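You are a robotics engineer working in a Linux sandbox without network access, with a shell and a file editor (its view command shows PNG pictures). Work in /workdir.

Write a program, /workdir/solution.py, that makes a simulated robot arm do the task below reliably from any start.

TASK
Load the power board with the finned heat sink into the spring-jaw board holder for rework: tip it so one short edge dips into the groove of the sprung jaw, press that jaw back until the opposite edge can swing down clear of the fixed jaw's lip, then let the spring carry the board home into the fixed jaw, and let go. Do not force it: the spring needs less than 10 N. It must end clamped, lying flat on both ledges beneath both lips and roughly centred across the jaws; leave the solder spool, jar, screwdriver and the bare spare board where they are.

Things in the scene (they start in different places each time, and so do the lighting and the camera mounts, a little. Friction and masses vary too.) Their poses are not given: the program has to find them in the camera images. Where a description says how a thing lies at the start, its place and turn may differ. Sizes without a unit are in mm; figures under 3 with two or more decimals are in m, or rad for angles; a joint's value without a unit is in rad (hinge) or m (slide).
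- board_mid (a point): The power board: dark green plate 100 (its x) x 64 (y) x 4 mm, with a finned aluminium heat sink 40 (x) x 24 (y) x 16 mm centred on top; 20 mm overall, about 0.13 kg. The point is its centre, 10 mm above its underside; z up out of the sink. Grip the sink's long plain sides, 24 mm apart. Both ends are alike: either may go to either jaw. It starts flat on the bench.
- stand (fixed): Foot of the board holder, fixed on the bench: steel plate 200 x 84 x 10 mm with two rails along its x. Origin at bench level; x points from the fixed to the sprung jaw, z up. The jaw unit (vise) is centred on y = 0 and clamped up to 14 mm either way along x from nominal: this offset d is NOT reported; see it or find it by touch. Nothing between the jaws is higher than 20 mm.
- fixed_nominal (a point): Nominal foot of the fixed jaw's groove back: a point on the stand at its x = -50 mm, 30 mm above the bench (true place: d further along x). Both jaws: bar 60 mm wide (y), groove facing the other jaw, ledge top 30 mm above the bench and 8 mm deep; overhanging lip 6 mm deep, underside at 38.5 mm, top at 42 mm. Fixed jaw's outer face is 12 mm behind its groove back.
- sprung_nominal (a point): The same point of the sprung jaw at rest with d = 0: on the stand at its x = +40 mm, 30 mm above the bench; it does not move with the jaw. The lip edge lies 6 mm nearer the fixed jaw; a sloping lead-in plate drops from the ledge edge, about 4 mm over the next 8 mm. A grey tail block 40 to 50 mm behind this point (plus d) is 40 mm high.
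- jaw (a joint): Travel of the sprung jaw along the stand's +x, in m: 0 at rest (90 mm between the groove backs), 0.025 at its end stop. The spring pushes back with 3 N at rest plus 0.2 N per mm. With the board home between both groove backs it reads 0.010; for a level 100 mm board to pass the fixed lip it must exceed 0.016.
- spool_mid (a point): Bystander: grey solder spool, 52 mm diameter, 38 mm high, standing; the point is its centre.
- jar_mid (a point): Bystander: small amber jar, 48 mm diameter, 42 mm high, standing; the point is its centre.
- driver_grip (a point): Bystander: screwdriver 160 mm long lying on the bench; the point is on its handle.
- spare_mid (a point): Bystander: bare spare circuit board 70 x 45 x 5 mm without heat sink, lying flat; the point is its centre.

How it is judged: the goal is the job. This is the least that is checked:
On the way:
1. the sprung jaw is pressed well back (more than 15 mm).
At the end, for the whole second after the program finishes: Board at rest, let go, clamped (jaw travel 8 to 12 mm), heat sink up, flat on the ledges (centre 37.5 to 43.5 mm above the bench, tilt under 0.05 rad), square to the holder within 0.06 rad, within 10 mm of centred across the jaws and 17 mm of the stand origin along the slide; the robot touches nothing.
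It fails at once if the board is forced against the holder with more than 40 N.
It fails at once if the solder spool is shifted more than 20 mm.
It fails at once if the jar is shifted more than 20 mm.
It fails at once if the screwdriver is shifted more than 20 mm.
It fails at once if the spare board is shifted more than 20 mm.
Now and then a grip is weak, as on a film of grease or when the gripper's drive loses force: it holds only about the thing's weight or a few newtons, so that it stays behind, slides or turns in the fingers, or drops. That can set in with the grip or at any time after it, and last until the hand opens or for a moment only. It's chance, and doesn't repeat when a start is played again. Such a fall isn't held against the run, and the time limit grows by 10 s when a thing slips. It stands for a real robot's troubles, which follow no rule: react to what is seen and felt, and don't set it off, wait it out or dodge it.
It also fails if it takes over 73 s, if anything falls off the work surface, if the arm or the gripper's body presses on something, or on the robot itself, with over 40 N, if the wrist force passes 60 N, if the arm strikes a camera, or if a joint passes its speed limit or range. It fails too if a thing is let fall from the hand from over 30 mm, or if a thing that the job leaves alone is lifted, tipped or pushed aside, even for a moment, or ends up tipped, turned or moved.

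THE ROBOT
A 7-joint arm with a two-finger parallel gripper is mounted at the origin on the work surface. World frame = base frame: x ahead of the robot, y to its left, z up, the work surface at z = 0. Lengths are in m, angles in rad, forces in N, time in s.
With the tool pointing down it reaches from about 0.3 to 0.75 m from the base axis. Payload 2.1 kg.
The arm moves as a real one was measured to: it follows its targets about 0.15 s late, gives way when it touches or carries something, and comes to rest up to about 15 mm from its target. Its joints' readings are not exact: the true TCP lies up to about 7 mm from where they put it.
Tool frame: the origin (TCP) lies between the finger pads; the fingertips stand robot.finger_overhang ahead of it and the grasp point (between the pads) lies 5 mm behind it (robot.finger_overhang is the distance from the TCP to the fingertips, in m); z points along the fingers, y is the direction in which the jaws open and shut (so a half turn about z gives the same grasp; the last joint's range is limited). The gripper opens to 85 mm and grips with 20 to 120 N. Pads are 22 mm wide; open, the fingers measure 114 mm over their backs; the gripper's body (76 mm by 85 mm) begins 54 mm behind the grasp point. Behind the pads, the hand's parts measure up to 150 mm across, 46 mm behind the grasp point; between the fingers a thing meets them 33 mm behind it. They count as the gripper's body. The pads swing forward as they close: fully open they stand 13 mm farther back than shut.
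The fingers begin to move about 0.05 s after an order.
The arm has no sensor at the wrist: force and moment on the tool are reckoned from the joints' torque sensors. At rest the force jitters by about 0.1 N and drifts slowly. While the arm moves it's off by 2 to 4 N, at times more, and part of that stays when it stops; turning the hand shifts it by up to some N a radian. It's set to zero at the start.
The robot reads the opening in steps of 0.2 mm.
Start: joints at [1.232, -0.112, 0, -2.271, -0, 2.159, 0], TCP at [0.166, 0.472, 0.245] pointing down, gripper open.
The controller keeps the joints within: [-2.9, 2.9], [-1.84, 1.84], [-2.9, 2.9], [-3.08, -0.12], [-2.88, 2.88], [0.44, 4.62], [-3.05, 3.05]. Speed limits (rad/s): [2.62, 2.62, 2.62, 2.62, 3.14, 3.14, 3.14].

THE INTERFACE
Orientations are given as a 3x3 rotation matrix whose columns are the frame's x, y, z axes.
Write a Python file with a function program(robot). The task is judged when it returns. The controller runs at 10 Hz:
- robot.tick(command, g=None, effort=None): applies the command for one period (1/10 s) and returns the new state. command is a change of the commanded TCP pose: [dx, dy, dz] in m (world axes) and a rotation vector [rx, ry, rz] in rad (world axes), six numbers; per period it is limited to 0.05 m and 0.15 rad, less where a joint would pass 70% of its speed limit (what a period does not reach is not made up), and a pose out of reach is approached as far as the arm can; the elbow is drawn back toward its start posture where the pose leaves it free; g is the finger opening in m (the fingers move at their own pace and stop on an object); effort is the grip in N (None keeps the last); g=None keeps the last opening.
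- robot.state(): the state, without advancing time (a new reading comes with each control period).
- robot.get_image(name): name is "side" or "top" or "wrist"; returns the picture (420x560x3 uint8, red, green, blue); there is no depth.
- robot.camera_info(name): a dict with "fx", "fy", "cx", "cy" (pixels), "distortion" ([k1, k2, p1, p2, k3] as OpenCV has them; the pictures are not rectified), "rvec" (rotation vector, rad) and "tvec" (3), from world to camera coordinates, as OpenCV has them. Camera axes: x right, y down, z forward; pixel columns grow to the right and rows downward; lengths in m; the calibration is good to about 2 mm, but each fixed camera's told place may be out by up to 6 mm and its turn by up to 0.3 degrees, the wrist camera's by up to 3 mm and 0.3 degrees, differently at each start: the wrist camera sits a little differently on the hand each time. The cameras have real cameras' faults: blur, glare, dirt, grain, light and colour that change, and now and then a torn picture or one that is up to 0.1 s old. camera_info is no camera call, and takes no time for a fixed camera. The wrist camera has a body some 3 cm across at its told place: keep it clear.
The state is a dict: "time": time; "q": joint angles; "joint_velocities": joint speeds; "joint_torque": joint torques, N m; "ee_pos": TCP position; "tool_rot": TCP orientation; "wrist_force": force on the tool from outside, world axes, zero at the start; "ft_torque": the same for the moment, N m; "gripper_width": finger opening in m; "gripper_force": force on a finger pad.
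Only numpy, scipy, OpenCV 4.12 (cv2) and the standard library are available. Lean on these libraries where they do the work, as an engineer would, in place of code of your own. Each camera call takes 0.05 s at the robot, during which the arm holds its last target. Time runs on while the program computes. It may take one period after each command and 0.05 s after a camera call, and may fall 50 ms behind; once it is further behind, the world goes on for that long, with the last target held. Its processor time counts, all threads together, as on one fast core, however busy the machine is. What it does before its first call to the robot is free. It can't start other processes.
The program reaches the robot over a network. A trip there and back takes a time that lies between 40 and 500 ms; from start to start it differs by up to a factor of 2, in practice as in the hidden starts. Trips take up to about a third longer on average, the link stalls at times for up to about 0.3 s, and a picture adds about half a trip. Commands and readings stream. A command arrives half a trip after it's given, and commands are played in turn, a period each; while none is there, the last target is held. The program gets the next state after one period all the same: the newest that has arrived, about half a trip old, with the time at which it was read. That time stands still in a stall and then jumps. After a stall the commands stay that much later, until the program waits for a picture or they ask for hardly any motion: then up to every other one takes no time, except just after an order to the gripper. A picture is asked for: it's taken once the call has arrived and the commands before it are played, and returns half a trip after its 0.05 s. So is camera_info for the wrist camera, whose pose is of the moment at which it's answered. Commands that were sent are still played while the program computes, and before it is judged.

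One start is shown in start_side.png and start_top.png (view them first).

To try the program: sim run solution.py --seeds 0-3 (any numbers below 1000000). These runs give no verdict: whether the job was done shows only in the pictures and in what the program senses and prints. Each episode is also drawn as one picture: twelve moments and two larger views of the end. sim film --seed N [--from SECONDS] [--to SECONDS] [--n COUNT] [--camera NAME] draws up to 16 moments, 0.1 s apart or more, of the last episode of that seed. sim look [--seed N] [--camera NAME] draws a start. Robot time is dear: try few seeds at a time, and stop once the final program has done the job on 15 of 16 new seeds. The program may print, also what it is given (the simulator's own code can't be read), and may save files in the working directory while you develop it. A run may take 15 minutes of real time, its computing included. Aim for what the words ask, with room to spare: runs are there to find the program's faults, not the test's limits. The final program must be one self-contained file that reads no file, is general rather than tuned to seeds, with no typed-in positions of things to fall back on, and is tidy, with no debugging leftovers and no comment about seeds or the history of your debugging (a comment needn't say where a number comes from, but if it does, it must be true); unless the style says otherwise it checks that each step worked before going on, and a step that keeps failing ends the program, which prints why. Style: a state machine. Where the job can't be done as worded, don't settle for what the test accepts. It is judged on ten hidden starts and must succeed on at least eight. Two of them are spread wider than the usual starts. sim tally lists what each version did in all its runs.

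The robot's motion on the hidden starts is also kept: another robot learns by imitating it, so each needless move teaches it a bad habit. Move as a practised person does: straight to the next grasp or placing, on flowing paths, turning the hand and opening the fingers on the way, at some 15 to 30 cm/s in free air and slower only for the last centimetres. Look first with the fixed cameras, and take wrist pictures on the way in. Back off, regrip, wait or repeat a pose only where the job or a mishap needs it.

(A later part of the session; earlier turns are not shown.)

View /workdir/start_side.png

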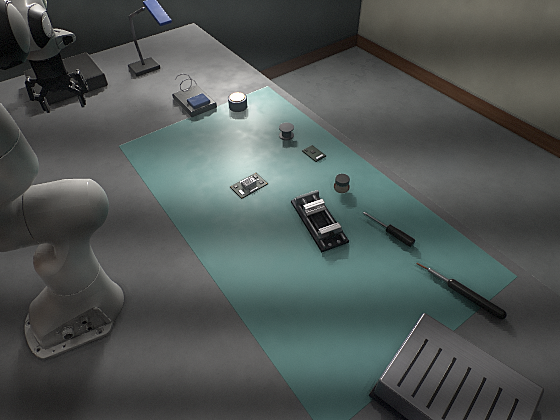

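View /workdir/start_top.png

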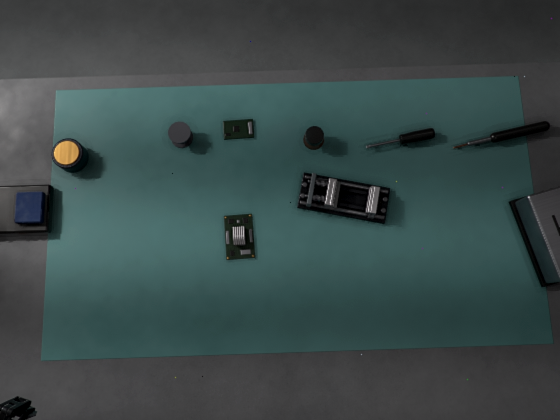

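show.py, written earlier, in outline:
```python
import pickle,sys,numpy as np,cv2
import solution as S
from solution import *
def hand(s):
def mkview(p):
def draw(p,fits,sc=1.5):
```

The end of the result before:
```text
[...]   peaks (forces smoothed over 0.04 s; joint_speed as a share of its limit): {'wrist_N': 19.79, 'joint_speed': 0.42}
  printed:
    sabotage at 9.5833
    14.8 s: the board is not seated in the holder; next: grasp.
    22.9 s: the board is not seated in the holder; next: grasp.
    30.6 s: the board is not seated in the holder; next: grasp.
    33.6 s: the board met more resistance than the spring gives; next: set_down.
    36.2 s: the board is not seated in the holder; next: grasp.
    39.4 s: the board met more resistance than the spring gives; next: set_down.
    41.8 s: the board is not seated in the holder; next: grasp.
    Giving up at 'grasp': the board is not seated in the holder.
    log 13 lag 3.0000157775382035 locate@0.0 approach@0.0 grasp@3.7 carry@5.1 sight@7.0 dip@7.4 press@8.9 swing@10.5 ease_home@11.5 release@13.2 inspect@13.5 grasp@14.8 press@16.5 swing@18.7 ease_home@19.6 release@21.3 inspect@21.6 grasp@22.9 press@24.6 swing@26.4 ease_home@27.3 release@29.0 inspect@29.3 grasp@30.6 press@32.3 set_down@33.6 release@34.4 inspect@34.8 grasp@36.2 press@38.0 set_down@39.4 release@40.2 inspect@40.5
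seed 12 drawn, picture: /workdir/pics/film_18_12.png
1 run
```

```bash
cd /workdir; python3 show.py f 11 12 >/dev/null; cp m.png m2.png; python3 show.py tf 13 | grep -v -E "^(appro|  locate)" | sed -n '22,200p'| cut -c1-180; python3 - <<'E'
from show import *
L=pickle.load(open('d/r13.pkl','rb'));ims=[]
for i,p in enumerate(L['pics']):
    F=[f for f in L['fits'] if f['pic']==i and f['model']=='BOARD']
    if F: ims.append(draw(p,[('BOARD',max(F,key=lambda f:f['r'][3])['r'])],1.3))
cv2.imwrite('m.png',grid(ims,5))
E
```

View /workdir/m.png

View /workdir/m2.png

```text
dip 8.08 [-12.8  50.4 259.9] [  9.9   0.1  57.5 -11.7 257.1   6.7] b [ 0.6 -0.6  2.5] [-3.9 -0.4  5.6] F [ 0.7 -0.6 -2.3] 22.0 82
dip 8.28 [-15.   39.5 260. ] [ -9.1   0.3  55.   -7.5 256.4   5.7] b [ 0.6 -0.6  2.5] [-3.9 -0.4  6. ] F [-0.6 -0.7 -0.7] 22.0 82
dip 8.48 [-14.2  31.3 260. ] [-15.4   1.8  45.7  -3.5 255.7   5.5] b [ 0.6 -0.6  2.5] [-3.9 -0.4  6.2] F [ 0.4 -1.3 -1.8] 22.0 82
dip 8.68 [ -9.5  30.  260. ] [-14.5   2.4  33.2   4.5 254.8   7.5] b [ 0.6 -0.6  2.5] [-3.9 -0.2  6.2] F [-0.3 -1.  -1.4] 22.0 82
dip 8.88 [ -4.8  30.  260. ] [-13.3   2.8  27.6  10.1 254.4   8.7] b [ 0.6 -0.6  2.5] [-3.9  0.4  6.2] F [-1.1  0.3 -0.7] 22.0 82
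press 9.08 [ -2.  30. 250.] [ -6.3   2.5  28.   16.6 252.8   6.4] b [ 0.6 -0.6  2.5] [-3.9  1.1  5.6] F [-0.2 -2.2 -0.2] 22.0 82
press 9.28 [  2.2  30.  234.8] [ -1.6   2.   28.4  20.5 251.    4.3] b [ 0.6 -0.6  2.5] [-3.9  2.2  2.9] F [-1.7 -1.4 -0.2] 22.0 82
press 9.47 [  7.4  30.  222.4] [  1.3   2.3  28.2  15.9 243.6   5. ] b [ 0.4 -0.6  2.5] [-3.9  2.2  2.2] F [-4.7 -1.3 -1.1] 22.0 82
press 9.68 [ 13.6  30.  207.6] [  3.4   2.3  28.1   5.3 232.6   5.5] b [ 0.4 -0.6  2.5] [-3.9  2.2  2.2] F [-4.7 -1.3 -0.6] 22.0 82
press 9.88 [ 18.8  30.  195.2] [ 11.2   2.1  28.1  -0.5 217.1   3.6] b [ 0.4 -0.6  2.5] [-3.9  2.2  2.2] F [-3.7 -0.6 -1.2] 24.3 0
press 10.08 [ 21.  30. 190.] [ 26.7   1.3  28.9  -1.1 193.   -1.5] b [-0.8 -0.6  2.5] [-3.9  2.2  2.2] F [-0.4 -0.6 -1.4] 24.3 0
swing 10.68 [ 12.3  30.8 138.6] [ 17.9  -2.2  30.  -15.2 132.   -4.1] b [-4.7 -0.6  2.5] [-3.9  4.1  2.2] F [-0.1 -1.2 -0.1] 24.3 0
swing 10.88 [ 14.4  30.6 119.1] [ 18.3  -2.1  30.  -14.6 131.7  -4. ] b [-6.8 -0.6  2.5] [-3.9  6.2  2.2] F [-1.5 -1.  -0. ] 24.3 0
swing 11.07 [17.3 30.3 91.1] [ 17.   -2.6  30.2 -13.7 124.3  -3.2] b [-7.  -0.3  2.5] [-3.9  6.4  2.2] F [ 1.3 -1.7 -1.4] 24.3 0
swing 11.28 [19.9 30.1 65.9] [ 17.6  -2.6  30.1  -9.8 100.3  -1. ] b [-7.  -0.1  2.5] [-3.9  6.4  2.2] F [-1.5 -0.4  1.9] 24.3 1
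swing 11.47 [21. 30. 55.] [19.9 -1.6 30.4 -5.6 72.9  0.2] b [-7.  -0.1  2.5] [-3.9  6.4  2.2] F [-0.8 -1.1  1.6] 24.3 0
ease_ 11.68 [19.3 30.  51.1] [22.9  0.3 28.9 -2.5 52.   2.6] b [-7.  -0.1  2.5] [-3.9  6.4  2.2] F [ 1.1 -1.2 -0.2] 24.3 0
ease_ 11.88 [15.5 30.  40.8] [22.4  0.1 29.  -2.5 49.   2.4] b [-7.  -0.1  2.5] [-3.9  6.4  2.2] F [ 0.8 -1.   0.7] 24.3 0
ease_ 12.08 [11.7 29.7 21.3] [18.9 -0.4 29.2 -2.9 44.1  2.4] b [-7.  -0.1  2.5] [-3.9  6.4  2.2] F [ 0.9 -1.2 -2.3] 24.3 0
ease_ 12.28 [10.  29.3  2.7] [12.  -0.3 28.9 -3.3 31.3  3.9] b [-7.  -0.1  2.5] [-3.9  6.4  2.2] F [ 1.5 -2.2 -0.3] 24.3 0
ease_ 12.48 [10.  29.  -8.3] [ 5.6 -0.1 28.5 -3.  14.1  5.3] b [-7.  -0.1  2.5] [-3.9  6.4  2.2] F [ 1.4 -2.  -0.1] 24.3 0
ease_ 12.68 [ 10.   28.3 -10. ] [ 3.3 -0.  28.4 -2.6  2.3  5.9] b [-7.  -0.1  2.5] [-3.9  6.4  2.2] F [ 2.5 -0.3 -0.3] 24.3 0
ease_ 12.88 [ 10.   26.9 -10. ] [ 3.1  0.  28.4 -2.3 -1.6  6.1] b [-7.  -0.1  2.5] [-3.9  6.4  2.2] F [ 2.7 -0.3 -0. ] 24.3 0
ease_ 13.08 [ 10.   25.5 -10. ] [ 3.   0.1 28.2 -2.4 -1.8  5.1] b [-7.  -0.1  2.5] [-3.9  6.4  2.2] F [ 2.2 -0.5 -0.1] 24.3 0
relea 13.28 [ 10.   24.8 -10. ] [ 2.9  0.1 27.5 -2.5 -2.   4.1] b [-7.  -0.1  2.5] [-3.9  6.4  2.2] F [ 2.3 -0.3  0.6] 24.3 0
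relea 13.48 [ 10.   24.8 -10. ] [ 2.7  0.7 25.3 -2.7 -1.9  5.8] b [-7.  -0.1  2.5] [-3.9  6.4  2.2] F [-0.  -0.1  0.2] 33.8 0
inspe 13.68 [ 10.   37.6 -10. ] [ 2.6  1.  24.4 -2.7 -1.8  6.8] b [-7.  -0.1  2.5] [-3.9  6.4  2.2] F [-0.  -0.4  0.3] 46.0 0
inspe 13.88 [ 10.9  64.1 -13.2] [ 2.7 -0.1 26.3 -2.7 -2.2  3.1] b [-5.2 -0.1  2.5] [-4.7  5.   2.2] F [-0.2 -1.2 -0.3] 46.0 0
inspe 14.08 [ 16.   86.7 -31.9] [  3.1  -4.5  47.8  -3.4  -3.3 -11.4] b [-5.2 -0.1  2.5] [-4.3  4.3  2.2] F [-0.2 -1.7 -1.6] 46.0 0
inspe 14.28 [ 21.   90.9 -50.6] [  7.9  -3.9  80.9  -6.9 -15.1 -13.9] b [-5.2 -0.1  2.5] [-3.4  4.3  2.2] F [ 0.4 -0.9  0.6] 46.0 0
inspe 14.47 [ 21.9  91.1 -53.9] [ 13.4  -1.9  96.9 -11.9 -35.5 -11.4] b [-5.2 -0.1  2.5] [-3.3  4.3  2.2] F [-1.2 -1.1  0.8] 46.0 0
grasp 15.28 [ 550.8 -125.2  113.8] err [   2.3    1.4    4.9    7.8 -110.8    0.4] b [ 0.1 -2.3  0.7 -3.5 -2.3  2.2] [-0.7 -0.8  0.2] 46.0 0
grasp 15.48 [ 547.2 -136.5   99.3] err [   7.7    1.1   20.9   26.1 -200.8   -0.8] b [ 0.5 -1.5  0.2 -3.1 -2.4  2.2] [-1.6 -0.4  1.7] 46.0 0
grasp 15.68 [ 545.9 -141.6   77.4] err [  5.1   3.   31.2  15.2 -53.6  -7.2] b [ 0.5 -1.5  0.2 -3.1 -2.4  2.2] [-0.9  1.5  1.4] 46.0 0
grasp 15.88 [ 544.9 -145.4   61. ] err [ 3.2  6.8 24.7 11.4 -3.6  5.3] b [ 0.5 -1.5  0.2 -3.1 -2.4  2.2] [-2.6  1.2 -0.3] 46.0 0
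grasp 16.08 [ 544.7 -146.    58.4] err [-1.9  5.1  5.5  3.2 -4.1  4.8] b [ 0.5 -1.5  0.2 -3.3 -3.   1.5] [-2.2  0.2  1.9] 46.0 0
grasp 16.28 [ 544.7 -146.    58.4] err [ 0.3  4.5 -4.9  5.6 -6.6  4.8] b [ 0.5 -1.5  0.2 -3.3 -3.   1.5] [-0.1 -0.2  0.6] 46.0 0
grasp 16.48 [ 544.7 -146.    58.4] err [ 0.2  1.7 -3.3  4.5 -7.  -0.2] b [ 0.5 -1.5  0.2 -3.3 -3.   1.5] [-3.6  2.7  4.1] 22.2 65
press 16.68 [ -2.4  29.4 241.3] [ -5.2  -0.2  26.2 -15.4 235.7 -10.7] b [-1.3 -1.2  0.2] [-3.8  4.1  1.5] F [-1.6 -1.4 -4.1] 21.8 81
press 16.88 [  2.2  30.  234.8] [ -5.1  -0.2  26.2 -15.2 235.7 -10.8] b [-1.3 -1.3  0.2] [-3.8  4.5  1.5] F [-3.  -1.4 -4.7] 21.8 81
press 17.08 [  7.4  30.  222.4] [ -3.9  -0.5  26.2  -7.3 236.8  -7.5] b [-1.3 -1.3  0.2] [-3.8  4.5  1.5] F [-6.7 -1.3 -5.8] 21.8 81
press 17.28 [ 13.6  30.  207.6] [  0.2  -0.6  26.2  -1.8 232.2  -5.1] b [-0.4 -1.3  0.2] [-3.8  4.5  1.5] F [-9.5 -1.8 -5.8] 21.8 81
press 17.48 [ 18.8  30.  195.2] [  6.2  -0.6  26.3  -1.4 220.1  -3.3] b [ 0.  -1.3  0.2] [-3.8  4.5  1.5] F [-9.4 -2.2 -5.6] 21.8 81
press 17.68 [ 21.  30. 190.] [ 12.8  -0.7  26.3  -0.6 207.4  -1.4] b [ 0.4 -1.3  0.2] [-3.8  4.5  1.5] F [-11.1  -2.9  -3.9] 21.8 81
press 17.88 [ 21.  30. 190.] [ 16.3  -0.7  26.4  -0.5 199.4   0.1] b [ 1.  -1.3  0.2] [-3.8  4.5  1.5] F [-11.3  -1.5  -4.4] 21.8 81
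press 18.4 [ 20.7  31.8 153. ] [ 16.2  -0.7  30.  -18.6 156.7  -1.6] b [ 3.1 -1.3  0.2] [-3.8  2.5  1.5] F [-10.5  -1.5  -4.4] 21.8 81
press 18.6 [ 21.   30.  156.8] [ 16.9  -0.7  29.9 -17.3 156.5  -1.5] b [ 3.9 -1.2  0.2] [-3.7  2.   1.5] F [-11.7  -1.8  -3.4] 21.8 81
swing 18.8 [ 21.   30.  153.9] [ 20.3  -0.6  29.6  -8.9 156.6  -1.3] b [ 4.1 -1.2  0.2] [-3.7  2.   1.5] F [-10.8  -1.9  -0.7] 21.8 81
swing 19.0 [ 21.   30.  135.6] [ 20.7  -0.6  29.6  -7.6 156.8  -1.3] b [ 4.1 -1.2  0.2] [-3.7  2.   1.5] F [-11.8  -1.8   0.8] 21.8 81
swing 19.2 [ 21.   30.  109.1] [ 20.6  -0.5  29.7  -7.1 152.6   0.2] b [ 4.1 -1.2  0.2] [-3.7  2.   1.5] F [-10.6  -3.   -0.7] 21.8 81
swing 19.4 [21.  30.  85.3] [ 20.3  -0.4  29.7  -6.7 130.5   3.7] b [ 4.1 -1.2  0.2] [-3.7  2.   1.5] F [-9.8 -2.4 -0.4] 21.8 81
swing 19.6 [21. 30. 75.] [ 20.   -0.3  29.5  -6.6 103.5   5. ] b [ 4.3 -1.2  0.2] [-3.7  2.   1.5] F [-9.9 -0.6 -0.2] 21.8 82
ease_ 19.8 [19.3 30.  68. ] [19.7 -0.3 29.5 -6.6 84.9  5.5] b [ 4.3 -1.2  0.2] [-3.7  2.   1.5] F [-9.9 -2.2 -0.1] 21.8 82
ease_ 20.0 [15.5 30.  50.8] [19.6 -0.3 29.5 -6.9 81.   5.7] b [ 4.3 -1.2  0.2] [-3.7  2.   1.5] F [-9.5 -1.5 -0.4] 21.8 82
ease_ 20.2 [11.7 29.7 24.4] [18.9 -0.2 29.4 -6.  66.9  5.4] b [ 4.3 -1.2  0.2] [-3.7  2.   1.5] F [-6.2 -2.9  0.1] 21.8 82
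ease_ 20.4 [10.  29.3  2.7] [15.1 -0.1 29.5 -6.  42.6  5.9] b [ 4.3 -1.2  0.2] [-3.7  2.   1.5] F [-6.4 -1.9  0.3] 21.8 82
ease_ 20.6 [10.  29.  -8.3] [11.5 -0.1 29.8 -6.7 15.7  6. ] b [ 4.3 -1.2  0.2] [-3.7  2.   1.5] F [-1.4 -1.4 -2.7] 21.8 82
ease_ 20.8 [ 10.   28.3 -10. ] [11.5 -0.  30.1 -6.7  2.4  6.2] b [ 4.3 -1.2  0.2] [-3.7  2.   1.5] F [-2.  -0.9  0.9] 21.8 82
ease_ 21.0 [ 10.   26.9 -10. ] [11.5 -0.  30.3 -6.7 -1.4  6.5] b [ 4.3 -1.2  0.2] [-3.7  2.   1.5] F [-1.8 -0.4  2. ] 21.8 82
ease_ 21.2 [ 10.   25.5 -10. ] [11.5 -0.  30.3 -6.7 -1.4  6.5] b [ 4.3 -1.2  0.2] [-3.7  1.8  1.5] F [-1.9 -0.2  1.9] 21.8 82
relea 21.4 [ 10.   24.8 -10. ] [11.5  0.  30.2 -6.7 -1.4  6.4] b [ 4.3 -1.2  0.2] [-3.7  1.7  1.5] F [-1.8  0.2  3.3] 21.8 82
relea 21.6 [ 10.   24.8 -10. ] [11.9  0.5 28.4 -5.7 -2.6  6.9] b [ 4.3 -1.2  0.2] [-3.7  1.7  1.5] F [-1.8 -1.  -4. ] 31.3 0
inspe 21.79 [ 10.   39.3 -10. ] [12.3  1.6 25.5 -4.9 -3.8  9.9] b [ 4.3 -1.2  0.2] [-3.7  1.7  1.5] F [-3.1  0.3  2.3] 46.0 2
inspe 22.0 [ 12.1  69.3 -11.8] [12.7  0.9 27.  -4.5 -4.7  7.5] b [ 4.2 -1.2  0.2] [-5.7  1.   1.8] F [-2.2 -1.5 -3.5] 46.0 0
inspe 22.2 [ 23.7  94.6 -21.9] [ 13.8  -4.9  47.9  -4.   -7.3 -11. ] b [ 4.2 -1.2  0.2] [-6.   0.9  1.8] F [-2.7 -1.5 -5.9] 46.0 0
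inspe 22.4 [ 35.2  99.1 -32. ] [ 20.2  -5.   85.4  -4.8 -15.5 -16. ] b [ 4.2 -1.2  0.2] [-4.8  0.9  1.8] F [-1.7 -2.7 -4.1] 46.0 0
inspe 22.6 [ 37.2  99.2 -33.7] [ 34.8  -1.7 104.3   0.6 -29.6 -13.9] b [ 4.2 -1.2  0.2] [-3.6  0.9  1.8] F [-2.1 -2.2 -3.6] 46.0 0
grasp 23.38 [ 554.7 -117.1  111.8] err [ 11.    2.3   3.2  16.5 -83.9  -5.5] b [ 2.2  1.4  0.2 -1.7 -2.6 -4.6] [-2.7 -0.6  0.7] 46.0 0
grasp 23.58 [ 553.7 -126.6   94.1] err [  14.1    3.2   22.7   14.6 -147.7   -6.7] b [ 2.2  0.8  0.2 -1.7 -2.5 -6.3] [-2.9 -0.5  1. ] 46.0 0
grasp 23.78 [ 552.6 -130.5   68.9] err [  5.4   0.6  37.3   5.7 -42.7  -5. ] b [ 2.2  0.8  0.2 -1.7 -2.5 -6.3] [-1.1  0.7  1.2] 46.0 0
grasp 23.98 [ 551.7 -133.5   50.2] err [ 4.1  3.2 29.1  5.1 -6.2 10.7] b [ 2.2  0.8  0.2 -1.7 -2.5 -6.3] [-1.7  1.  -1.1] 46.0 0
grasp 24.18 [ 551.6 -134.    47.3] err [ 1.   2.3  6.2  1.1 -6.1 10.2] b [ 2.2  0.8  0.2 -2.4 -3.7 -6.3] [-2.3  0.9  0.6] 46.0 0
grasp 24.38 [ 551.6 -134.    47.3] err [ 2.3  2.1 -5.5  2.1 -8.6  8.3] b [ 2.2  0.8  0.2 -2.4 -3.7 -6.3] [-0.9 -0.6 -0. ] 46.0 0
grasp 24.57 [ 551.6 -134.    47.3] err [  2.5  -1.   -3.8   1.7 -10.1   0.3] b [ 2.2  0.8  0.2 -2.4 -3.7 -6.3] [-3.7  2.2  5.4] 22.9 36
press 24.78 [  7.7  23.1 174.3] [  8.3  -4.9  18.9   5.  165.2  -1. ] b [ 0.4 -1.8  0.2] [-4.3  4.8 -6.3] F [-0.4 -1.1 -3.9] 22.0 80
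press 24.98 [ 11.4  25.  171.8] [  8.4  -4.9  19.    5.2 165.5  -1.1] b [ 0.  -1.8  0.2] [-4.3  6.2 -6.3] F [-1.1 -1.1 -4.6] 22.0 80
press 25.18 [ 15.8  27.3 168.8] [  8.7  -4.9  19.2   5.6 167.   -1.7] b [ 0.  -1.8  0.2] [-4.3  7.4 -6.3] F [-6.  -1.4 -7. ] 22.0 80
press 25.38 [ 19.5  29.2 166.3] [  9.6  -4.8  20.1   4.8 167.9  -1.8] b [ 0.  -1.8  0.2] [-4.3  7.4 -6.3] F [-8.6 -1.6 -9.2] 22.0 80
press 25.57 [ 21.   30.  165.3] [ 14.3  -4.6  20.6   4.  167.9  -3.3] b [ 0.8 -1.6  0.5] [-4.3  7.4 -6.3] F [-8.1 -4.3 -9.5] 22.0 79
press 26.09 [22.3 37.8 88.4] [18.4 -3.1 30.   0.8 90.5 -3.1] b [ 2.3 -0.1  2.9] [-4.2  7.4 -6.3] F [-10.8  -2.9 -10.5] 22.0 79
press 26.29 [21.2 31.4 90.1] [18.4 -3.  30.   0.8 90.5 -3.1] b [3.6 1.2 4.9] [-4.2  7.4 -6.3] F [-11.   -3.6 -10.4] 22.0 79
swing 26.49 [21.  30.  89.3] [18.5 -2.7 29.8  0.6 90.6 -2.6] b [3.8 1.3 5.2] [-4.2  7.4 -6.3] F [-12.2  -4.5  -8.8] 22.0 79
swing 26.69 [21.  30.  81.3] [18.4 -2.4 29.6  1.5 92.3 -2.3] b [3.9 1.3 5.2] [-4.2  7.4 -6.3] F [-12.5  -4.3  -6.5] 22.0 80
swing 26.89 [21.  30.  69.8] [18.4 -2.3 29.5  1.5 92.4 -2.1] b [4.9 2.  5.2] [-4.2  7.4 -6.3] F [-12.3  -4.   -6.2] 22.0 80
swing 27.09 [21.  30.  59.5] [18.3 -2.2 29.4 -3.3 89.8 -1.6] b [5.5 2.4 5.2] [-4.2  6.6 -6.3] F [-11.2  -4.7  -6.4] 22.0 80
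swing 27.29 [21. 30. 55.] [18.2 -2.  29.3 -6.1 82.3 -0.5] b [6.4 2.7 5.2] [-4.2  2.8 -6.3] F [-11.6  -5.1  -6. ] 22.0 80
ease_ 27.49 [19.3 30.  51.1] [18.2 -2.  29.2 -6.1 73.8 -0.5] b [6.4 3.  5.2] [-4.2  1.4 -6.3] F [-11.9  -5.3  -5.5] 22.0 80
ease_ 27.69 [15.5 30.  40.8] [18.1 -1.7 29.2 -6.3 69.  -0.6] b [6.4 3.3 5.2] [-4.3 -1.6 -6.3] F [-11.2  -4.4  -5.2] 22.0 80
ease_ 27.89 [11.7 29.7 21.3] [17.9  0.  29.6 -6.2 57.4  0.8] b [6.4 3.3 5.2] [-4.3 -2.1 -6.3] F [-8.5 -4.  -5.3] 22.0 80
ease_ 28.08 [10.  29.3  2.7] [15.8  0.6 30.7 -6.5 39.5  0.3] b [6.4 3.3 5.2] [-4.3 -2.1 -6.3] F [-7.  -5.  -4.4] 22.0 81
ease_ 28.29 [10.  29.  -8.3] [13.5  0.7 31.7 -5.4 20.2  0.6] b [6.4 3.3 5.2] [-4.3 -2.1 -6.3] F [-2.6 -3.7 -2.1] 22.0 83
ease_ 28.48 [ 10.   28.3 -10. ] [12.2  0.8 32.3 -5.   8.3  0.6] b [6.4 3.3 5.2] [-4.3 -2.1 -6.3] F [-2.7 -4.  -1.6] 22.0 84
ease_ 28.69 [ 10.   26.9 -10. ] [11.6  0.9 32.6 -4.5  3.4  0.8] b [6.4 3.3 5.2] [-4.3 -2.9 -6.3] F [-1.3 -4.8 -0.7] 22.0 85
ease_ 28.89 [ 10.   25.5 -10. ] [11.6  0.9 32.6 -4.4  3.4  0.7] b [6.4 3.3 5.2] [-4.3 -5.4 -6.3] F [-1.5 -4.2  0.9] 22.0 85
relea 29.09 [ 10.   24.8 -10. ] [11.6  0.9 32.5 -4.3  3.2  0.6] b [6.4 3.3 5. ] [-4.3 -6.2 -6.3] F [-1.  -4.   2.5] 22.0 86
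relea 29.29 [ 10.   24.8 -10. ] [11.8  2.4 31.2 -8.  -1.5  3.8] b [6.4 3.3 5. ] [-4.3 -6.2 -6.3] F [-2.2  4.8 10.4] 31.5 8
inspe 29.49 [ 10.  40. -10.] [ 11.9   4.7  30.2 -13.2  -6.8   7.6] b [6.4 3.3 5. ] [-4.3 -6.2 -6.3] F [-3.2  1.3  1.4] 46.0 3
inspe 29.69 [ 11.9  71.4 -14.2] [ 13.5   3.9  31.9 -13.  -10.1   5. ] b [6.4 2.5 3.9] [-5.3 -6.2 -3.1] F [-1.4 -2.3 -6.3] 46.0 0
inspe 29.89 [ 22.3  98.5 -38.5] [ 16.7  -1.2  53.7 -10.8 -15.3 -11.8] b [6.4 2.5 3.9] [-5.1 -6.2 -1.7] F [-1.2 -1.3 -7.3] 46.0 0
inspe 30.09 [ 32.7 103.9 -62.7] [ 22.5  -1.1  92.4  -8.8 -30.1 -15.8] b [6.4 2.5 3.9] [-4.3 -6.2 -1.7] F [-2.8 -2.3 -5.3] 46.0 0
inspe 30.29 [ 34.4 104.1 -66.9] [ 35.7   2.  112.5  -5.8 -57.3 -13. ] b [6.4 2.5 3.9] [-4.2 -6.2 -1.7] F [-2.3 -2.2 -5.5] 46.0 0
grasp 31.08 [ 554.6 -117.6  110.1] err [ 12.5   6.9   8.   -4.2 -79.5   7.5] b [ 1.   3.2  1.2  4.7 -5.7 -0.1] [-2.3  1.4  0.5] 46.0 0
grasp 31.28 [ 553.8 -127.7   92.5] err [  16.3    8.    25.9    6.1 -138.7   17.7] b [ 1.5  2.3  0.5  4.7 -5.7  0.3] [-2.   0.8  0.4] 46.0 0
grasp 31.48 [ 553.3 -131.5   67.4] err [  4.    4.5  37.1   7.  -39.5  13. ] b [ 1.5  2.3  0.5  4.7 -5.7  0.3] [-1.9 -0.4  1.7] 46.0 0
grasp 31.68 [ 552.9 -134.3   48.8] err [  4.2   3.7  29.1   9.4 -11.7   9.4] b [ 1.5  2.3  0.5  4.7 -5.7  0.3] [-3.   0.3  0.6] 46.0 0
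grasp 31.88 [ 552.8 -134.8   45.9] err [  2.3   3.4   6.1   6.  -12.8   7.9] b [ 1.5  2.3  0.5  2.9 -6.5 -0.3] [-0.5 -0.   2.7] 46.0 0
grasp 32.08 [ 552.8 -134.8   45.9] err [  3.    3.4  -4.8   6.5 -14.8   5.5] b [ 1.5  2.3  0.5  2.9 -6.5 -0.3] [-2.9  1.1  3.9] 46.0 1
grasp 32.28 [ 552.8 -134.8   45.9] err [  3.1  -0.1  -2.1   6.5 -15.9  -3.7] b [ 1.5  2.3  0.5  2.9 -6.5 -0.3] [-4.3  2.1  4.4] 22.2 70
press 32.48 [  7.5  20.5 165.9] [  9.2  -5.2  17.6   4.9 151.8 -24.4] b [ 1.  -0.7  0.4] [-5.3  2.1 -0.3] F [-1.5 -1.5 -2.3] 22.0 80
press 32.58 [ 11.2  23.1 162. ] [  9.2  -5.2  17.6   4.9 151.8 -24.4] b [ 0.4 -0.7  0.4] [-5.3  4.8 -0.3] F [-1.5 -1.5 -2.5] 22.0 80
press 32.88 [ 15.7  26.3 157.4] [  9.4  -5.2  17.8   5.6 153.8 -24.7] b [ 0.4 -0.7  0.4] [-5.3  6.1 -0.3] F [-4.8 -2.9 -6.9] 22.0 80
press 33.08 [ 19.4  28.9 153.5] [  9.6  -4.8  18.5   5.8 154.4 -23.2] b [ 0.4 -0.7  0.4] [-5.3  6.6 -0.3] F [-8.8 -4.3 -7.2] 22.0 80
press 33.28 [ 21.   30.  151.8] [ 11.3  -3.   19.5   7.7 157.2 -15.7] b [ 1.6 -0.7  0.6] [-5.3  6.6 -0.3] F [ -9.   -5.4 -12.2] 22.0 79
press 33.48 [ 21.   30.  151.8] [ 15.4  -1.7  19.9  10.2 157.   -9.5] b [ 3.1 -0.7  2.3] [-5.3  6.6 -0.3] F [ -9.9  -5.3 -11.6] 22.0 80
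set_d 33.67 [ 20.8  29.6 152. ] [ 17.5  -1.5  20.1   8.8 156.8  -8.4] b [ 2.6 -0.6  2.4] [-5.4 -4.7 -0.3] F [ -9.9  -6.6 -15.6] 22.0 80
set_d 33.88 [ 19.6  26.9 153.4] [ 17.7  -1.5  20.3   7.8 157.4  -7.4] b [ 2.6 -0.4  4.6] [-5.4 -4.7 -0.3] F [-10.5  -7.9 -17.1] 22.0 80
set_d 34.08 [ 18.1  23.2 155.2] [ 17.6  -1.5  20.4   3.9 155.5  -6.5] b [ 2.6 -0.4  5.8] [-5.4 -4.7 -0.3] F [-10.6  -7.5 -16.6] 22.0 80
set_d 34.28 [ 16.9  20.5 156.6] [ 16.8  -1.4  20.1   2.6 155.9  -6. ] b [ 2.6 -0.4  6.1] [-5.4 -4.7 -0.3] F [ -8.5  -5.8 -13.8] 22.0 80
relea 34.48 [ 16.7  20.1 156.8] [ 13.4  -1.7  19.6  -2.2 158.2  -5.6] b [ 2.6 -0.4  6.1] [-5.4 -4.7 -0.3] F [-8.8 -2.2 -7.9] 22.0 80
relea 34.68 [ 16.7  20.1 156.8] [ 10.6  -1.9  19.5  -6.  159.9  -5.5] b [ 2.6 -0.4  6.1] [-5.4 -4.7 -0.3] F [-7.  -1.3 -7.3] 22.0 80
inspe 34.88 [ 16.7  23.8 156.8] [ 16.5  -2.5  20.2   3.5 159.3  -7.7] b [ 2.6 -0.4  6.1] [-5.4 -4.7 -0.3] F [-2.2 -2.2 -4.9] 45.8 0
inspe 35.08 [ 16.8  46.5 156.8] [ 17.8  -2.7  20.4   5.6 159.2  -8.3] b [ 2.6 -0.4  6.1] [-5.4 -4.7 -0.3] F [-2.7 -3.3 -4.5] 46.0 0
inspe 35.28 [ 20.7  75.5 120.2] [ 17.8  -4.1  25.2   4.2 159.  -12.4] b [ 2.6 -0.2  6.1] [-3.2 -4.7 -1.7] F [-1.9 -2.5 -6.9] 46.0 0
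inspe 35.48 [27.9 91.8 52.4] [ 18.6  -5.7  52.5  -5.4 153.3 -15.8] b [ 2.6 -0.2  6.1] [-2.2 -4.7 -1.8] F [ 0.2 -3.5 -4.5] 46.0 0
inspe 35.68 [31.7 93.5 15.9] [ 24.8  -4.5  87.1  -9.1 108.7 -12.5] b [ 2.6 -0.2  6.1] [-2.2 -4.7 -1.8] F [-0.1 -3.  -3.4] 46.0 0
grasp 36.56 [ 553.5 -115.9  113.8] err [  6.1   2.4   5.6  -3.3 -33.6   1.3] b [ 1.3  1.8  4.   2.8 -3.1 -1.8] [-1.2  0.7  0.6] 46.0 0
grasp 36.76 [ 549.1 -132.6  106.8] err [  21.4    3.    15.5   -4.9 -148.6   -2.9] b [ 1.6  0.6  1.8  1.6 -2.8 -1.8] [-1.   0.5  0.2] 46.0 0
grasp 36.96 [ 547.2 -139.4   86.3] err [  13.1    1.6   31.1    7.8 -100.7   -6.7] b [ 1.6  0.6  1.8  1.6 -2.8 -1.8] [-0.   0.9  2.1] 46.0 0
grasp 37.16 [ 546.1 -142.8   65.1] err [  2.7   2.9  32.4   7.2 -14.5   7.3] b [ 1.6  0.6  1.8  1.6 -2.8 -1.8] [ 0.2 -0.8  1.6] 46.0 0
grasp 37.36 [ 545.6 -144.3   55.5] err [ 1.3  2.3 17.8  8.2 -9.8 10.1] b [ 1.6  0.6  1.8  0.6 -3.4 -2.1] [-1.3  1.2  1.8] 46.0 0
grasp 37.56 [ 545.6 -144.3   55.5] err [  1.5   1.9  -0.5   8.5 -10.3   9.8] b [ 1.6  0.6  1.8 -1.2 -4.7 -2.6] [-2.  -0.9  0.3] 46.0 0
grasp 37.76 [ 545.6 -144.3   55.5] err [  1.9   1.1  -3.5   8.7 -10.9   6.6] b [ 1.6  0.6  1.8 -1.2 -4.7 -2.6] [-1.8 -0.6  1.5] 46.0 0
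grasp 37.96 [ 545.6 -144.3   55.5] err [  1.9   0.   -3.1   7.6 -10.6   2.8] b [ 1.6  0.6  1.8 -1.2 -4.7 -2.6] [-3.4  1.1  4.5] 22.2 59
press 38.16 [ -3.1  29.5 209.4] [ -4.5  -0.1  26.4  10.  168.   11.7] b [ 0.3 -1.4  1.8] [-4.8  3.6 -2.6] F [-0.3 -0.2 -3.4] 21.4 80
press 38.36 [  2.2  30.  234.8] [ -4.4  -0.4  26.2  10.2 177.9   9. ] b [ 0.2 -1.4  1.8] [-4.8  4.6 -2.6] F [-3.   0.9 -1.8] 21.4 80
press 38.56 [  7.4  30.  222.4] [ -4.5  -0.3  24.6   7.4 220.9   1.5] b [ 0.2 -1.4  1.8] [-4.8  4.6 -2.6] F [-10.   -4.7 -12.6] 21.4 79
press 38.76 [ 13.6  30.  207.6] [ -2.5   0.2  24.3   6.9 227.8   1.1] b [ 1.3 -1.4  1.8] [-4.8  5.3 -2.6] F [-10.4  -3.6 -10.4] 21.4 79
press 38.96 [ 18.8  30.  195.2] [  0.9   0.2  24.5   2.4 220.9   1. ] b [ 3.6 -1.4  1.8] [-4.8  5.3 -2.6] F [-11.5  -0.1   4.7] 21.4 81
press 39.16 [ 21.  30. 190.] [  5.5  -1.5  28.8   2.5 215.1  -4.8] b [ 5.3 -1.4  1.8] [-4.8  5.3 -2.6] F [-14.5  -0.6  -3.1] 21.4 80
press 39.36 [ 21.  30. 190.] [  5.7  -1.5  28.8   1.8 214.4  -4.8] b [ 8.6 -1.5  1.8] [-4.8  0.4 -2.6] F [-17.7  -0.7  -1.4] 21.4 80
set_d 39.56 [ 17.4  30.  185.1] [  5.8  -1.5  28.8   2.  214.4  -4.8] b [ 1.  -1.2  1.8] [-4.8 -8.6 -2.6] F [-19.   -0.5  -0.7] 21.4 80
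set_d 39.76 [  9.5  30.  174.3] [  5.4  -1.3  28.9  -0.6 207.3  -2.3] b [ 1.  -1.1  1.8] [ -4.8 -12.8  -2.7] F [-12.9  -1.6  -5. ] 21.4 80
set_d 39.96 [  1.6  30.  163.5] [  4.6  -0.6  28.7  -3.2 185.4   3.2] b [ 1.  -1.1  1.8] [ -4.8 -13.   -2.7] F [-8.1 -3.8 -6.2] 21.4 79
set_d 40.16 [ -2.   30.  158.5] [  1.5  -0.4  28.   -1.4 162.9   3.9] b [ 1.  -1.1  1.8] [ -4.8 -13.   -2.7] F [-1.7 -2.4 -5.6] 21.4 79
relea 40.36 [ -2.   30.  158.5] [  1.1  -0.3  27.8   0.6 148.6   3.9] b [ 1.  -1.1  1.8] [ -4.8 -13.   -2.7] F [ 1.1 -1.6 -6.8] 21.4 79
inspe 40.56 [ -2.   33.2 158.5] [ -1.1  -0.9  28.8  -4.1 146.5   2.3] b [ 1.  -1.1  1.8] [ -4.8 -13.   -2.7] F [-0.6 -1.9 -3.2] 45.3 0
inspe 40.76 [ -2.   52.9 158.5] [ -1.6  -1.5  29.7  -5.4 146.2   0.8] b [ 1.  -1.1  1.8] [ -4.8 -13.   -2.7] F [ 0.6 -0.7 -3.8] 46.0 0
inspe 40.96 [  7.2  78.3 120.2] [ -1.2  -4.6  38.   -7.3 144.8  -9.7] b [ 1.  -1.1  1.8] [-4.8 -8.8 -1.9] F [ 0.8 -1.3 -5.5] 46.0 0
inspe 41.16 [24.1 93.2 48.9] [  1.7  -5.9  65.2  -9.8 135.3 -14.7] b [ 1.  -1.1  1.8] [-3.6 -7.9 -1.8] F [-0.6 -2.3 -4.2] 46.0 0
inspe 41.36 [33.  95.  10.6] [ 17.9  -4.4  92.6  -9.2  76.2 -12.7] b [ 1.  -1.1  1.8] [-3.6 -7.9 -1.8] F [-1.8 -1.8 -4.6] 46.0 0
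  approach BOARD_ON_MAT v 16 d [ 2.3 -3.2 -2.7  9.7 -1.8 -0.3] [0. 0.] 0.85 inhand [  2.5  -1.7 -71.7  -2.6  -4.7   8. ]
  sight BOARD v 0 d [  1.1   1.5  -0.4   0.5 -22.2  -0.2] [0. 0.] 0.77 inhand [  0.9   1.5 -22.6   0.5 -23.2  -0.2]
  sight HOLDER v 0 d [-7.5 -0.8  0.9 12.3 -0.3 -0.4] [-4.8  0. ] 0.72
  press BOARD v 17 d [-13.9  -0.9  -5.8 -12.4   6.    0.6] [0. 0.] 0.51 inhand [-13.    0.6 -29.4 -11.9   1.3   0.5]
  press BOARD v 17 d [-20.3  -0.8   3.7 -10.5 386.2  -1.3] [0. 0.] 0.44 inhand [-12.8   0.7 -27.7  -9.3 -68.5   3.2]
  press BOARD v 17 d [-18.2  -0.9  -4.1 -14.2 248.4  -1.7] [0. 0.] 0.47 inhand [-13.3   0.6 -30.9 -13.3  43.7   1.1]
  press BOARD v 17 d [-14.8  -1.   -9.  -16.5 119.7  -0.8] [0. 0.] 0.53 inhand [-13.8   0.5 -32.6 -16.  115.1  -0.8]
  press BOARD v 17 d [-10.   -1.1 -11.6 -17.1 -67.8   1.3] [0. 0.] 0.56 inhand [-13.9   0.4 -32.7 -16.7 127.5  -2.2]
  press HOLDER v 17 d [-4.9  1.   1.5 -0.6 -0.8  0.1] [-8.8 21. ] 0.57
  inspect HOLDER v 1 d [ 3.3  0.9 -0.4 -3.4 -0.6 -0.1] [-6.1  1.3] 0.69
  inspect HOLDER v 1 d [ 3.1  1.  -1.2 -2.2 -0.5 -0.2] [-6.4  2.2] 0.67
  inspect HOLDER v 1 d [ 3.4  1.   0.3 -2.5 -0.6 -0.4] [-6.  23.6] 0.66
  inspect BOARD v 1 d [  0.1  -1.2   1.  -11.9   1.3  -1.2] [0. 0.] 0.57 inhand [-15.4  -1.7 -88.5 -12.2  -6.1   2.8]
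  inspect BOARD v 1 d [ -5.6  -5.5  37.5  86.9 234.  -11.2] [0. 0.] 0.67 inhand [-29.2  -1.2 -82.  -19.  228.3  -6.5]
  inspect BOARD v 1 d [   0.9   -6.7  -11.2    6.8 -196.3  -45.5] [0. 0.] 0.4 inhand [ -18.3   12.5 -130.6 1602.7 -200.5  -51.5]
  inspect BOARD v 1 d [ -1.9  -4.   19.7  86.6 234.2 -12.7] [0. 0.] 0.66 inhand [-29.3  -1.3 -81.8 -19.2 228.5  -8.1]
  inspect BOARD v 1 d [  2.   -1.2  -0.4 -42.6  32.2 -52.7] [0. 0.] 0.35 inhand [ -22.9  -19.  -102.   -18.5   26.5  -48.2]
  inspect BOARD v 1 d [ -3.5  -0.3   3.9  86.2 233.3 -14.6] [0. 0.] 0.66 inhand [-29.3  -1.3 -81.6 -19.7 227.6  -9.9]
  inspect BOARD v 1 d [ -1.    1.1   7.1 -38.3 242.6   1.3] [0. 0.] 0.48 inhand [-43.3  -1.  -78.5 -13.2 236.9   5.9]
  inspect BOARD v 1 d [-0.2 -0.1  0.4 -0.2  2.9 -3.4] [0. 0.] 0.66 inhand [-29.3  -1.3 -81.6 -19.2 231.2  -9.9]
  press BOARD v 0 d [  2.5   0.4  -1.2 -16.3  17.3   0.9] [0. 0.] 0.74 inhand [  2.3   0.4 -20.4 -16.3  24.3   0.8]
  press HOLDER v 0 d [ 3.8 -0.5 -0.1  0.8  0.1 -0.3] [-4.5 21. ] 0.84
  inspect HOLDER v 3 d [-1.6  0.2 -1.5 -6.2 -0.5 -0.6] [-3.9 -7.3] 0.73
  inspect HOLDER v 3 d [-1.5  0.2 -1.1 -5.9 -0.4 -0.8] [-3.8 16.2] 0.8
  inspect HOLDER v 3 d [-1.5  0.3 -1.2 -5.7 -0.4 -0.8] [-3.8 16.4] 0.79
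  inspect BOARD v 3 d [ 0.1 -3.5  0.7 17.   0.9  1.4] [0. 0.] 0.56 inhand [-31.   -2.7 -85.8  -4.2   1.9   5.7]
  inspect BOARD v 3 d [ -4.3  -2.4  25.4 108.3 170.8  10.3] [0. 0.] 0.52 inhand [-23.9  -3.1 -91.  -13.4 173.8  16.2]
  inspect BOARD v 3 d [  -1.5    3.    12.2 -156.4  383.6  103.2] [0. 0.] 0.42 inhand [ -38.1    1.  -104.2  116.2  385.8  109.9]
  inspect BOARD v 3 d [ -5.1   0.3   8.6 -26.6 160.6  -1.7] [0. 0.] 0.71 inhand [-32.1  -3.1 -89.9 -17.4 163.7   4.1]
```

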